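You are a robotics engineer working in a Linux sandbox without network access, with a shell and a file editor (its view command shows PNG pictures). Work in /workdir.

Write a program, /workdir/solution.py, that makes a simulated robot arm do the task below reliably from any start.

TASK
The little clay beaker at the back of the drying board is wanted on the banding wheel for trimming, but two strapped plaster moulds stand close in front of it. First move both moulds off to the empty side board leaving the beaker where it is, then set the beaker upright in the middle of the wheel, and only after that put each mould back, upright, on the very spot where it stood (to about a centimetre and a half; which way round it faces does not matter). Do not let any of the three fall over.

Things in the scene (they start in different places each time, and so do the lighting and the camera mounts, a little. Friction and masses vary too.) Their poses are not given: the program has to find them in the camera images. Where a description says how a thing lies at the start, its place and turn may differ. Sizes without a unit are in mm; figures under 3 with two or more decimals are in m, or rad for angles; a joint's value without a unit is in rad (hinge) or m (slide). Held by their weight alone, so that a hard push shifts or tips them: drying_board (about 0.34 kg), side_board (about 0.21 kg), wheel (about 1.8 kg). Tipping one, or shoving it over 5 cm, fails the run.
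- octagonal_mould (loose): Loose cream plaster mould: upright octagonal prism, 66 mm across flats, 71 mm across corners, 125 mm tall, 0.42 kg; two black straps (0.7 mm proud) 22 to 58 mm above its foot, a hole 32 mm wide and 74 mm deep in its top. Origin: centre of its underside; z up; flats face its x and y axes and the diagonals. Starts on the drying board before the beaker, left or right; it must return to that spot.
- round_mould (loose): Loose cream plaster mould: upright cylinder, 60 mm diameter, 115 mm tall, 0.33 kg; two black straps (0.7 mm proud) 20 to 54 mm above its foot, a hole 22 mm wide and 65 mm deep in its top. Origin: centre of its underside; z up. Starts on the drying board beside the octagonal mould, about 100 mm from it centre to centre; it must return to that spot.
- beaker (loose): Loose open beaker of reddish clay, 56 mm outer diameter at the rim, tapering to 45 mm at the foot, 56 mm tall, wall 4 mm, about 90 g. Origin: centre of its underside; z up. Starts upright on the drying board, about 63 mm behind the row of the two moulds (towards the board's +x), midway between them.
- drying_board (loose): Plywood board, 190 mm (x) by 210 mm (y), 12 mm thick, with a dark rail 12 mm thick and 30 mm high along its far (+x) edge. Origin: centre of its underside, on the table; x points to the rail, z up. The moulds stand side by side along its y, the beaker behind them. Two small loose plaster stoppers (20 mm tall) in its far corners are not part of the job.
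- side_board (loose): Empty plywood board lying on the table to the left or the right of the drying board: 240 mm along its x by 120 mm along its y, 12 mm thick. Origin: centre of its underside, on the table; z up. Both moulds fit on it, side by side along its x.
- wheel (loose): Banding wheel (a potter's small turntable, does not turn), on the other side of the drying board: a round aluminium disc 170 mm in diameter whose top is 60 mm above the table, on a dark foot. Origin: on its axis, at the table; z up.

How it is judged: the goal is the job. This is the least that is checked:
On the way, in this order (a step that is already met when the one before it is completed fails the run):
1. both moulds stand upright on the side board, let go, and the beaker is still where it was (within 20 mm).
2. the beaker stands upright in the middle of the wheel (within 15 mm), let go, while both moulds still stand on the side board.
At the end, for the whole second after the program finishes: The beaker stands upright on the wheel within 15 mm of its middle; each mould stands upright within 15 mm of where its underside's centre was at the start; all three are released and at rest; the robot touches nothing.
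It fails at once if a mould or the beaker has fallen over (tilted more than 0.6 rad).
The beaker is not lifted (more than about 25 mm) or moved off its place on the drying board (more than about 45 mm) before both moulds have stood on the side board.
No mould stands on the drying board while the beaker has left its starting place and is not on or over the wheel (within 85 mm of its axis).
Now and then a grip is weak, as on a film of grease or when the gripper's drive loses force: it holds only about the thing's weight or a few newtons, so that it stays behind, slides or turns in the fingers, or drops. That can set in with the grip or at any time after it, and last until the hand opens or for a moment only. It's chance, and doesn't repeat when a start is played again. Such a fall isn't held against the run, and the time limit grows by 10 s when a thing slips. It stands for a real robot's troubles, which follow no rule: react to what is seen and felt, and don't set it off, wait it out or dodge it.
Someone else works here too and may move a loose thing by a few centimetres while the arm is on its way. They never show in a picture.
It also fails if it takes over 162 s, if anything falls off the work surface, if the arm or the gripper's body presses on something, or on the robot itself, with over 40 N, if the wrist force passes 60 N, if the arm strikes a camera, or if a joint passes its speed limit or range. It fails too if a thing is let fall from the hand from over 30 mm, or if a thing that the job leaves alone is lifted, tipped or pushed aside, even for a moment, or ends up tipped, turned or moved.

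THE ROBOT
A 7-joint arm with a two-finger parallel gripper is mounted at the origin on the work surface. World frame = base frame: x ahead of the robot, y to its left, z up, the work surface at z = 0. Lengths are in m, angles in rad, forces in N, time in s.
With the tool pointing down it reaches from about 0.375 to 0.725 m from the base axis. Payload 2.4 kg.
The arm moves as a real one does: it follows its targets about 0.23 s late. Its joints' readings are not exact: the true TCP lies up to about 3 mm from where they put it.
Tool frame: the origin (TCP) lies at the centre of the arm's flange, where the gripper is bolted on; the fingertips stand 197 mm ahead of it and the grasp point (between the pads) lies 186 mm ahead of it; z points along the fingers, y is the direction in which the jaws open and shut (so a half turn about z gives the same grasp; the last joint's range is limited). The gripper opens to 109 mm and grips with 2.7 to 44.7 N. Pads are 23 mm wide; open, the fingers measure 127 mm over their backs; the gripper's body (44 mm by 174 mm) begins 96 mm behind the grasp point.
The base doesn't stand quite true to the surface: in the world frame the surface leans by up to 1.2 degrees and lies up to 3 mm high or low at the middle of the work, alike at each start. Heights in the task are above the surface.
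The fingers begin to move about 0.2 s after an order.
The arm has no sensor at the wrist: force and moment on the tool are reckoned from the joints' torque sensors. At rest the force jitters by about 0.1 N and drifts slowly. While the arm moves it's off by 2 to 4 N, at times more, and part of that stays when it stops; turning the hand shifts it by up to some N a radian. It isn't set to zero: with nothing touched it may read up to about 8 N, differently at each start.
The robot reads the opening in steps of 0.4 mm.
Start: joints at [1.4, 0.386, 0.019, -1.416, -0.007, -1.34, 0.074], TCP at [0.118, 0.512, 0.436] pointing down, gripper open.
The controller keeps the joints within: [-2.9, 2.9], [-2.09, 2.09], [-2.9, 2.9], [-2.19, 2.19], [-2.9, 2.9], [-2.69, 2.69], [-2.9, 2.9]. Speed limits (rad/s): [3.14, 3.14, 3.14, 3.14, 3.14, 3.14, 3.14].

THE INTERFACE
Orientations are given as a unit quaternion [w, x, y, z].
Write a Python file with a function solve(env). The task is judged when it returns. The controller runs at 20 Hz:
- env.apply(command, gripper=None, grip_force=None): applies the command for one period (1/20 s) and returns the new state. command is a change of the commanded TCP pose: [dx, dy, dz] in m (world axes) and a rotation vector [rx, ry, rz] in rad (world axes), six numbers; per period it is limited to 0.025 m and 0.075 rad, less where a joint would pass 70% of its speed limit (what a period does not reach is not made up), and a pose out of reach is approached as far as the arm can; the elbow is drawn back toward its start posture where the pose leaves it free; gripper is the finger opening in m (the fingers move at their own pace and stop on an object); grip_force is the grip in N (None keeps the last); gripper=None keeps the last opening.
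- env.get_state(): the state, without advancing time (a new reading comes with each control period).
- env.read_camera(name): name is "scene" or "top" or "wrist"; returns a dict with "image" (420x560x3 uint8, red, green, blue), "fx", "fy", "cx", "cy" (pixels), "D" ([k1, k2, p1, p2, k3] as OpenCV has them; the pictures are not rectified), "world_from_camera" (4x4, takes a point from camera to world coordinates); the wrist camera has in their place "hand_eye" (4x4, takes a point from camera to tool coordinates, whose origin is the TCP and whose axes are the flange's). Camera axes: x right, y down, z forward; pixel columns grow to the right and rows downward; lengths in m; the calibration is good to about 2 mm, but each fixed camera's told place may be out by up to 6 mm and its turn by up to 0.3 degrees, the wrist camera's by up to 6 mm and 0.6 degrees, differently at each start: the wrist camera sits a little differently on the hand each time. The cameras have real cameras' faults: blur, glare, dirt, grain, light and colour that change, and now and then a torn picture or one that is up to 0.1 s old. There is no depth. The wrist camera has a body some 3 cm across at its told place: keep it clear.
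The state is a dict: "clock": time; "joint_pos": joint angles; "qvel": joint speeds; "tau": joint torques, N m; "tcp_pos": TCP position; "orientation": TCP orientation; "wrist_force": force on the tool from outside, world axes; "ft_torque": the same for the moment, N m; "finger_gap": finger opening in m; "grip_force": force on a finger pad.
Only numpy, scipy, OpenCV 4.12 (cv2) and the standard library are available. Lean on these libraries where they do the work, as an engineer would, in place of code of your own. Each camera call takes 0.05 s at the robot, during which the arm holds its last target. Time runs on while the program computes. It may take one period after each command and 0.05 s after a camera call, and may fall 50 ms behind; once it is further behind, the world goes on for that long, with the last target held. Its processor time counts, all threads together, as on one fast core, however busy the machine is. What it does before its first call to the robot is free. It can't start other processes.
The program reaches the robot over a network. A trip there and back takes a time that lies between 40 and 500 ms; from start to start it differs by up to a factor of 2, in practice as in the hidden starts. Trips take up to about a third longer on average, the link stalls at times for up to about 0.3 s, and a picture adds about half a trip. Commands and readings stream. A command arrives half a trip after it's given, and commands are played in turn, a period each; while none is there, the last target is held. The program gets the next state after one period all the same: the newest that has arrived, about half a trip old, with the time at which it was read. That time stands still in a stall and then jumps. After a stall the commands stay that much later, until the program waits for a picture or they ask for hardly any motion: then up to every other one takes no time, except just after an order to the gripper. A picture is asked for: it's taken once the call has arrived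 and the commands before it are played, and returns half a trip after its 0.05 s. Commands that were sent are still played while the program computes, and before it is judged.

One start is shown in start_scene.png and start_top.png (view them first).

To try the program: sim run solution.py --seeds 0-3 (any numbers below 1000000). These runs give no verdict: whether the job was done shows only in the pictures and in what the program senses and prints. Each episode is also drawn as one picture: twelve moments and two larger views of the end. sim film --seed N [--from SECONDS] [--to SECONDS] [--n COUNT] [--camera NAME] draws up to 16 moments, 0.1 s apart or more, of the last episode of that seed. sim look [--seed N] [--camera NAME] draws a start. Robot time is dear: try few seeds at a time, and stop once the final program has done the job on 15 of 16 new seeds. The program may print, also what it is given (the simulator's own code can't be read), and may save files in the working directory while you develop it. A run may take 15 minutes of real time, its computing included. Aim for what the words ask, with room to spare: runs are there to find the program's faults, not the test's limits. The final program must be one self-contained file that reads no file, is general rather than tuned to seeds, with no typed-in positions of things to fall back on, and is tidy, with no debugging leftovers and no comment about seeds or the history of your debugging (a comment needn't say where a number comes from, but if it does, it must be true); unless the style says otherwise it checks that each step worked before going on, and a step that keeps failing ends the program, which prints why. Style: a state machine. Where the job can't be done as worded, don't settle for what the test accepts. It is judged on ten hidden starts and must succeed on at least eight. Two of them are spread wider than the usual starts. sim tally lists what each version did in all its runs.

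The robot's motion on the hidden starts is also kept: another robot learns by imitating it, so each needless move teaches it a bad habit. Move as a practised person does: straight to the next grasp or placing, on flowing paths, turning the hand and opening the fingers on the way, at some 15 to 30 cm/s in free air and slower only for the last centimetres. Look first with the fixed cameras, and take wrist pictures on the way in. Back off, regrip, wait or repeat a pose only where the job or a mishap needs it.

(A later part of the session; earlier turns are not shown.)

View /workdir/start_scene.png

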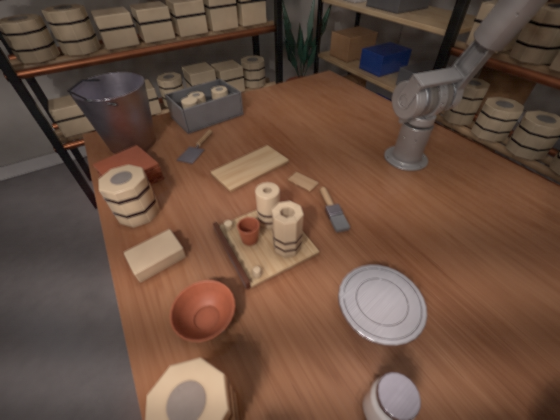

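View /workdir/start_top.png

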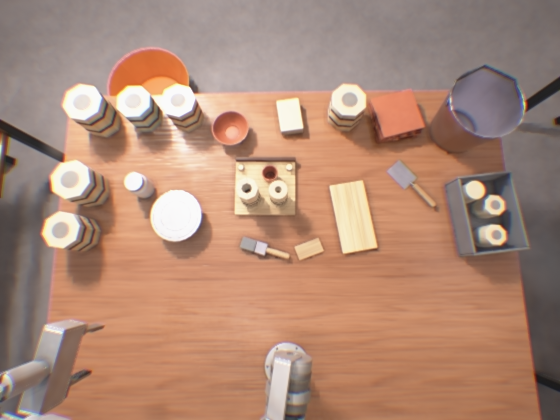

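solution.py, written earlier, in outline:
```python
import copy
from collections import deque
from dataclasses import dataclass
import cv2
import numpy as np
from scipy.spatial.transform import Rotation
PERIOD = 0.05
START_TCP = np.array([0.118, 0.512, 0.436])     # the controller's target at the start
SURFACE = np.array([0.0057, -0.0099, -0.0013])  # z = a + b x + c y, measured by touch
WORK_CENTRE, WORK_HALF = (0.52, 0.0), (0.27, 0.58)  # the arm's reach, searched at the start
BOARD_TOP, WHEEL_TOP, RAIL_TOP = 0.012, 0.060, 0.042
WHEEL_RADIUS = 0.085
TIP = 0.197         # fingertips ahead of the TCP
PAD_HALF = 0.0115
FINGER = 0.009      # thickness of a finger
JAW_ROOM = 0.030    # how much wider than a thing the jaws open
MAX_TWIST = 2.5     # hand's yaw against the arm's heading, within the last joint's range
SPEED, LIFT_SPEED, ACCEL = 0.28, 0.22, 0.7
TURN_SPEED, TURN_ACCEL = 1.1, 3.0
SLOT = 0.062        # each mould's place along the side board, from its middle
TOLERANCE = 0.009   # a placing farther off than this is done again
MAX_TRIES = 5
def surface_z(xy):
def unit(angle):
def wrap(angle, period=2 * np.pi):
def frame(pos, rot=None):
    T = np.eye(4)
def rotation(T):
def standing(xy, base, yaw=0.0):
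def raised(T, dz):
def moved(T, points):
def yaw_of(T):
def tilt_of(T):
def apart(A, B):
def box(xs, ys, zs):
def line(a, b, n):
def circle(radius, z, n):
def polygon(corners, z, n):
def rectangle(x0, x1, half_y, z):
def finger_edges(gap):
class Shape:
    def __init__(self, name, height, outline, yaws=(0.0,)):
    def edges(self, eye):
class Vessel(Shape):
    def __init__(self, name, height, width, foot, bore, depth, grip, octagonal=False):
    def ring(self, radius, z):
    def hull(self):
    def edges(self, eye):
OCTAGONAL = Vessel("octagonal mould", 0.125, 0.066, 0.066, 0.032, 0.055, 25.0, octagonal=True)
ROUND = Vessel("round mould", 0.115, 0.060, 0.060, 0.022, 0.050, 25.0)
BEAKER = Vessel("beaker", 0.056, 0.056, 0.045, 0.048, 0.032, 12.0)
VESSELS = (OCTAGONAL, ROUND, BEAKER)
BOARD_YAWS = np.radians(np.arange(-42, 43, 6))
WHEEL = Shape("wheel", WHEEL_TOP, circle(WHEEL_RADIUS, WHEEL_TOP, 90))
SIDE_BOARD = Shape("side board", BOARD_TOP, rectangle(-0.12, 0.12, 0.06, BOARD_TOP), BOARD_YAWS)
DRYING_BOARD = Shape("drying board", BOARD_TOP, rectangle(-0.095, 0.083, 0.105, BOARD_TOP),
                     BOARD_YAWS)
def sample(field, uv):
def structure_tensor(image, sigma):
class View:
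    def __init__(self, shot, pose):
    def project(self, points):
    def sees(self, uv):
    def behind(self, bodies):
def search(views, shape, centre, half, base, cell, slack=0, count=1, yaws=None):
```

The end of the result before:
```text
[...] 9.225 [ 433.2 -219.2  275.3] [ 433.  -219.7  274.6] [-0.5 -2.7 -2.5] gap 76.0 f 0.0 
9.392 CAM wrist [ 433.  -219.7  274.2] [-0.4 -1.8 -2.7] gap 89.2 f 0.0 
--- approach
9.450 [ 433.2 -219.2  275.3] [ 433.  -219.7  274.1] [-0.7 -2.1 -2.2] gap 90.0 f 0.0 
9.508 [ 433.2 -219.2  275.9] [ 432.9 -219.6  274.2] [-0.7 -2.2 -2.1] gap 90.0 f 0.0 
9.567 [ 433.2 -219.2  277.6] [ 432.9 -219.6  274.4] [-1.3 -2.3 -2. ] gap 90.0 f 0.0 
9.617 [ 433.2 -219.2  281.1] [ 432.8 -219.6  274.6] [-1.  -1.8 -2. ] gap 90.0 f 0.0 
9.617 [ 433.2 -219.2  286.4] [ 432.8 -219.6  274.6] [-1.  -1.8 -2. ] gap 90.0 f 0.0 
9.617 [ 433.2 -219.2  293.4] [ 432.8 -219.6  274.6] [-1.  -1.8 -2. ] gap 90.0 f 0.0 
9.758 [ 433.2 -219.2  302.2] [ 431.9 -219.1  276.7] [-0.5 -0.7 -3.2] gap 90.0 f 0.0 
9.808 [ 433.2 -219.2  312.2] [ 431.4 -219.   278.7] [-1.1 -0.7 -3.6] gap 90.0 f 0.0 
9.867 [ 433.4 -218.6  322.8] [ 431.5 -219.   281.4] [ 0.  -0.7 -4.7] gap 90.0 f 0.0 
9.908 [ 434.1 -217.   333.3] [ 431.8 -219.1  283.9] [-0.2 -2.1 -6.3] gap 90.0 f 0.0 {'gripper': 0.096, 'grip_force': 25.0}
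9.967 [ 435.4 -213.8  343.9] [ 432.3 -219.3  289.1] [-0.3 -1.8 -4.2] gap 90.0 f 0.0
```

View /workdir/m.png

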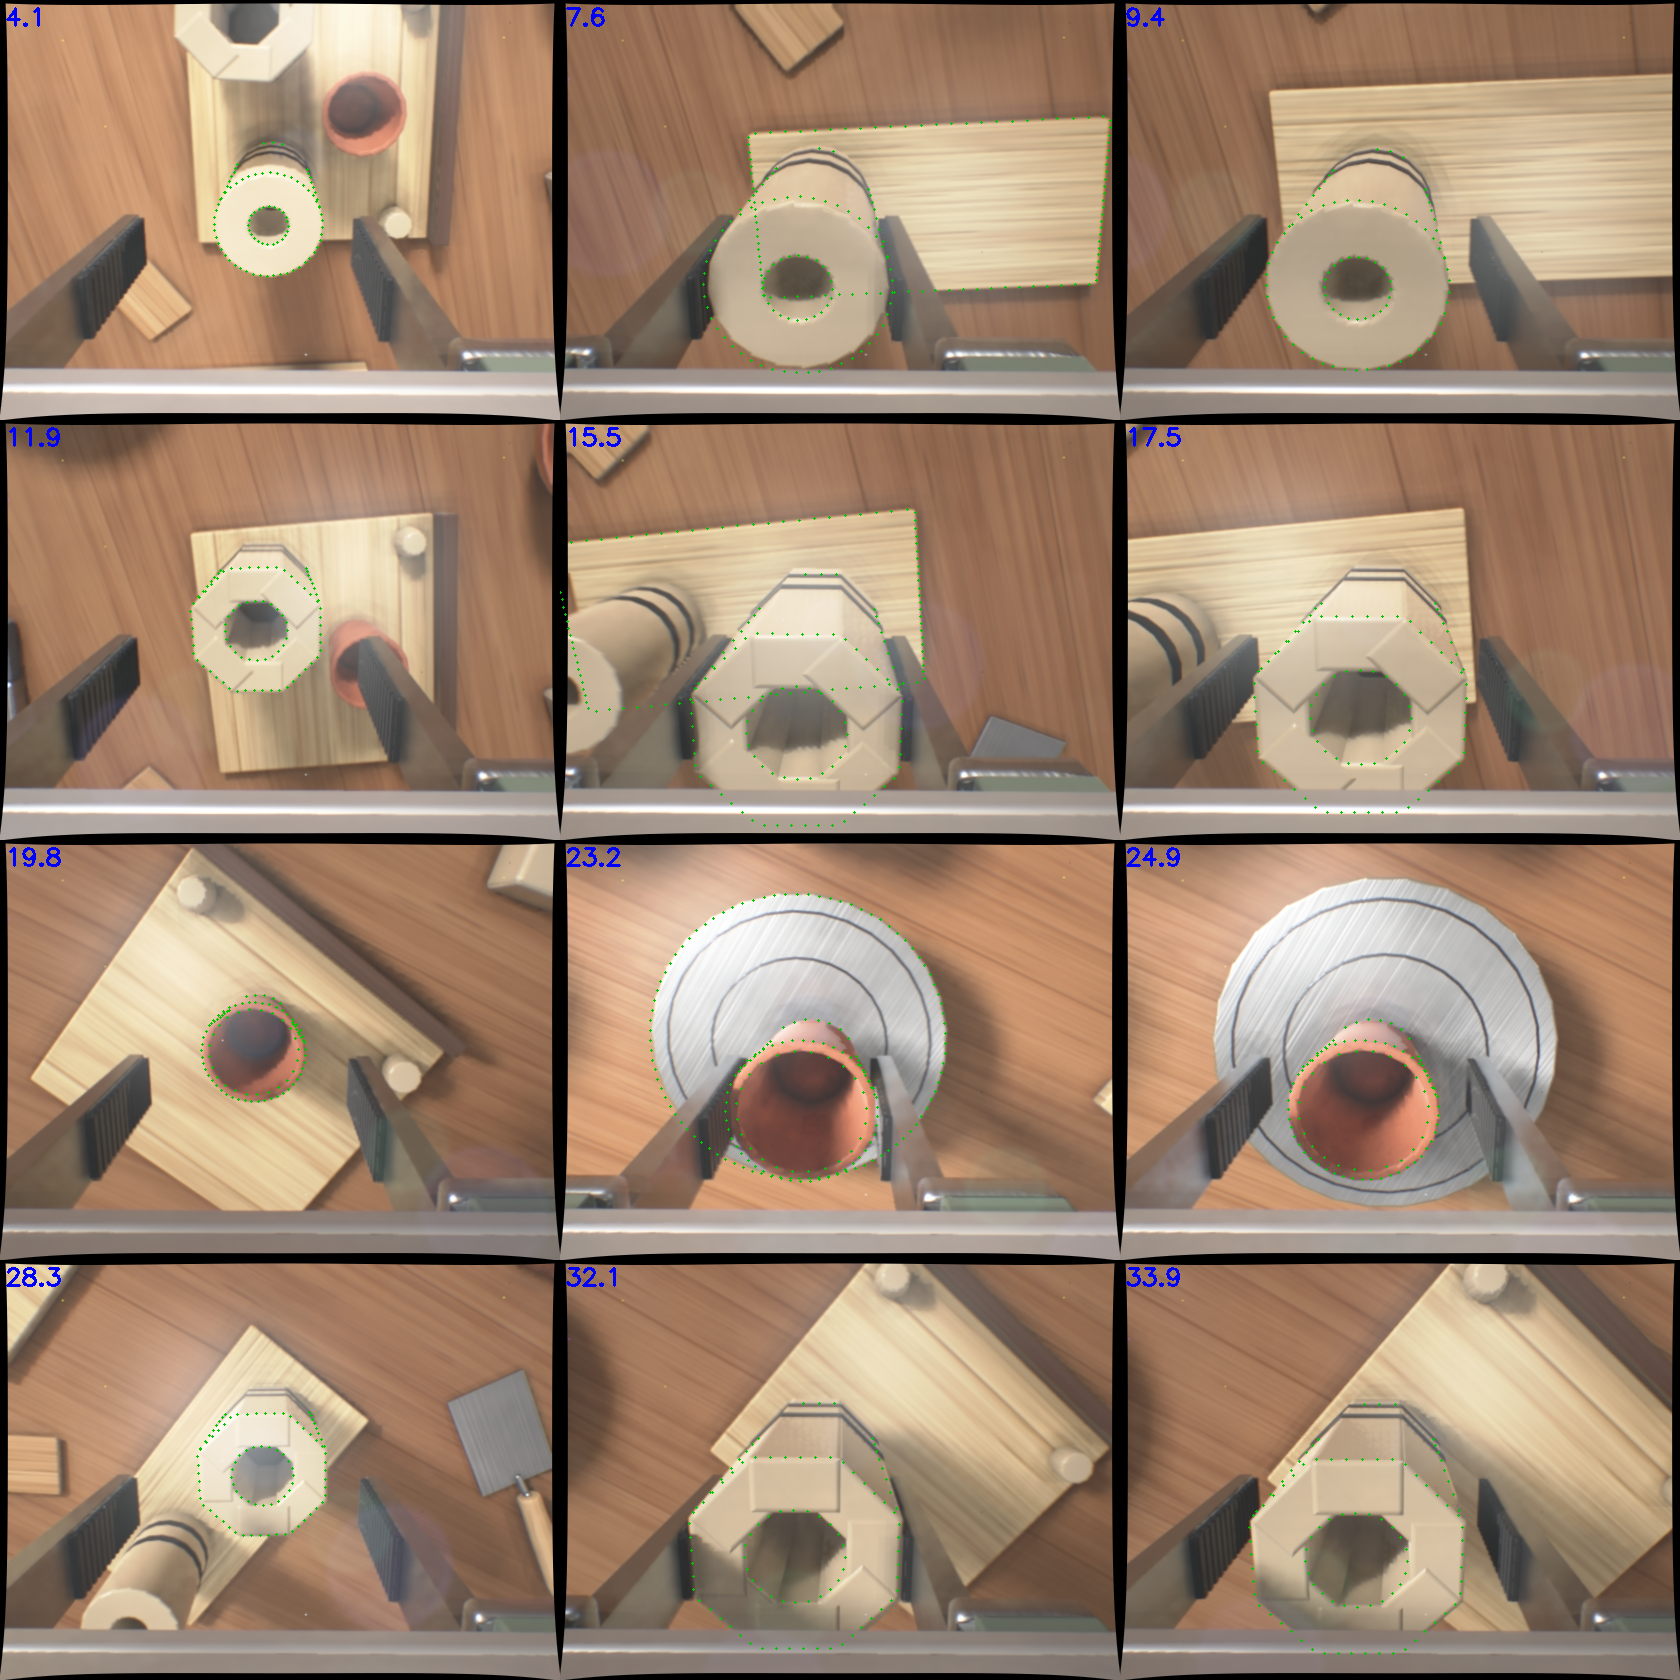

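```bash
cd /workdir; python3 -c "
import cv2,numpy as np
m=cv2.imread('m.png')
a=m[120:400,660:940];b=m[990:1270,660:940];c=m[120:400,1220:1500];d=m[550:830,660:940]
cv2.imwrite('m2.png',cv2.resize(np.vstack([np.hstack([a,b]),np.hstack([c,d])]),None,fx=2.5,fy=2.5,interpolation=cv2.INTER_CUBIC))"
```

View /workdir/m2.png

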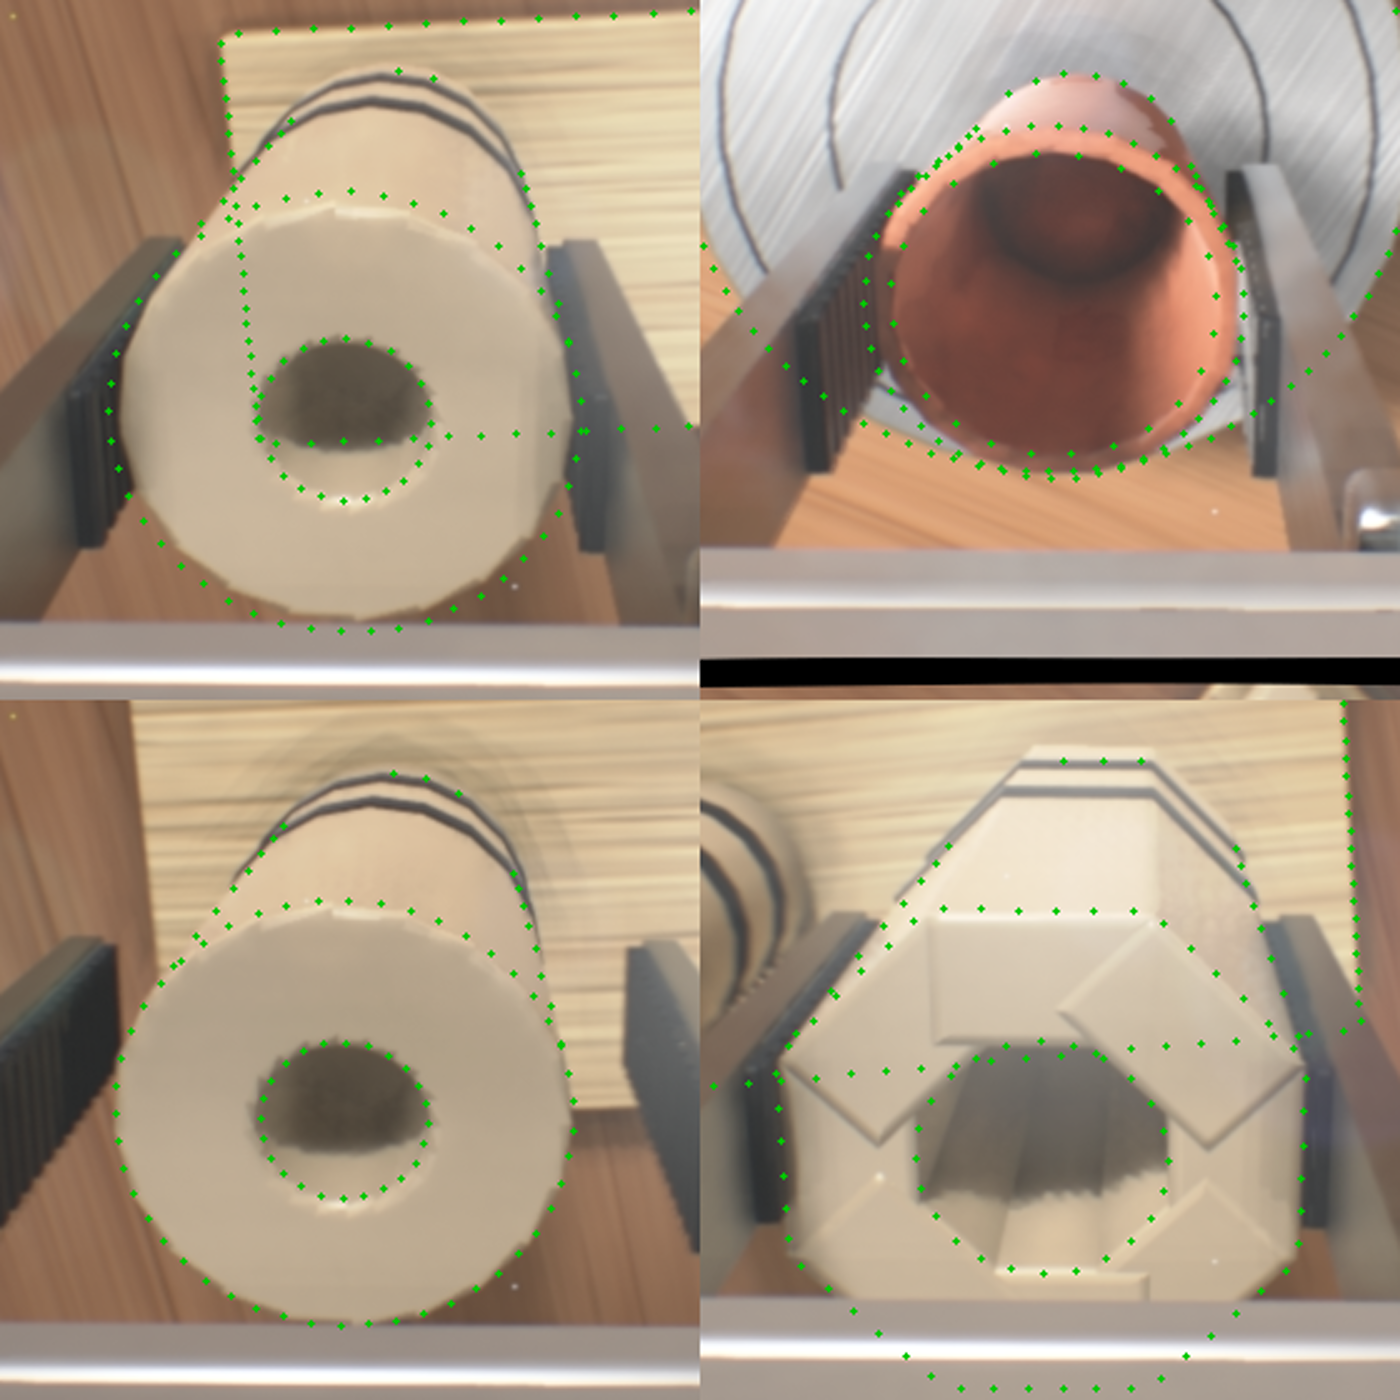

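```bash
cd /workdir; cat > t4.py <<'E'
import pickle,sys
from solution import *
L=pickle.load(open('logs/32101248.pkl','rb'))
SH={s.name:s for s in VESSELS+(WHEEL,SIDE_BOARD,DRYING_BOARD)}
he=[e[5] for e in L if e[0]=='f'][0]
for e in L:
    if e[0]=='c' and e[1]=='wrist':
        c,s=e[2],e[3];v=View(c,frame(s['tcp_pos'],Rotation.from_quat(s['orientation'],scalar_first=True))@he)
    if e[0]=='f' and e[1]!='find_far' and SH[e[2]] in VESSELS:
        sh=SH[e[2]];T=standing((0,0),0,yaw_of(e[3]));T[:3,3]=e[3][:3,3]+(e[3][:3,2]-T[:3,2])*sh.height
        f=fit_edges(v,sh.ring(sh.radius,sh.height),T,[.02,.02,.02,0,0,.1*sh.octagonal],(10,8,5,3,2))
        b=np.linalg.norm(sh.outline[-1,:2])
        rs=np.arange(-.002,.003,.00025)
        sup=[fit_edges(v,circle(b+d,sh.height,48),f.pose,[0]*6,()).support for d in rs]
        eye=moved(np.linalg.inv(f.pose),v.eye);a=np.arctan2(eye[1],eye[0])
        if sh.octagonal:a=round(a/(np.pi/4))*np.pi/4
        zs=np.arange(0,.07,.001);uv=v.project(moved(f.pose,np.c_[np.tile(unit(a)*(sh.width/2+.0007),(len(zs),1)),zs]))
        Lc=sample(v.lab,uv[None])[0,:,0]
        print('%.1f'%s['clock'],e[1],e[2],'sup %.2f dz %.1f'%(f.support,(f.pose[2,3]-e[6][2,3])*1000),'hole +%.2f'%(rs[np.argmax(sup)]*1000),(zs[Lc<(np.median(Lc)+Lc.min())/2]*1000).astype(int) if sh is not BEAKER else '')
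E
python3 t4.py
```

```text
4.1 find_near round mould sup 0.39 dz 2.9 hole +-2.00 [56 57 58 59 60]
7.6 find_in_hand round mould sup 0.49 dz -5.2 hole +0.50 [20 21 22 23 24 25 26 27 28 46 47 48 49 50 51 52 53 54 55 56]
9.4 find_in_hand round mould sup 0.42 dz -4.4 hole +0.50 [16 17 18 19 20 21 22 23 24 25 44 45 46 47 48 49 50 51 52 53]
11.9 find_near octagonal mould sup 0.48 dz -7.6 hole +0.25 [17 18 19 20 21 22 23 24 25 26 27 28 29 50 51 52 53 54 55 56 57]
15.5 find_in_hand octagonal mould sup 0.30 dz -4.6 hole +0.00 [18 19 20 21 22 23 24 25 26 27 28 49 50 51 52 53 54 55 56 57 58]
17.5 find_in_hand octagonal mould sup 0.34 dz 0.1 hole +0.75 [16 17 18 19 20 21 22 23 24 25 26 47 48 49 50 51 52 53 54 55]
19.8 find_near beaker sup 0.56 dz -15.5 hole +0.75 
23.2 find_in_hand beaker sup 0.50 dz -4.8 hole +0.50 
24.9 find_in_hand beaker sup 0.61 dz -3.8 hole +0.50 
28.3 find_near octagonal mould sup 0.43 dz -9.3 hole +0.50 [17 18 19 20 21 22 23 24 25 26 27 49 50 51 52 53 54 55 56 57]
32.1 find_in_hand octagonal mould sup 0.44 dz -2.7 hole +0.50 [20 21 22 23 24 25 26 27 28 29 50 51 52 53 54 55 56 57 58 59]
33.9 find_in_hand octagonal mould sup 0.42 dz -2.2 hole +0.50 [20 21 22 23 24 25 26 27 28 29 30 50 51 52 53 54 55 56 57 58 59]
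36.4 find_near round mould sup 0.58 dz -13.7 hole +0.50 [13 14 15 16 17 18 19 20 21 22 42 43 44 45 46 47 48 49 50]
39.9 find_in_hand round mould sup 0.38 dz -6.0 hole +0.50 [14 15 16 17 18 19 20 21 22 23 24 45 46 47 48 49 50 51]
42.2 find_in_hand round mould sup 0.48 dz -1.2 hole +0.50 [15 16 17 18 19 20 21 22 23 24 25 43 44 45 46 47 48 49 50 51 52 53]
```

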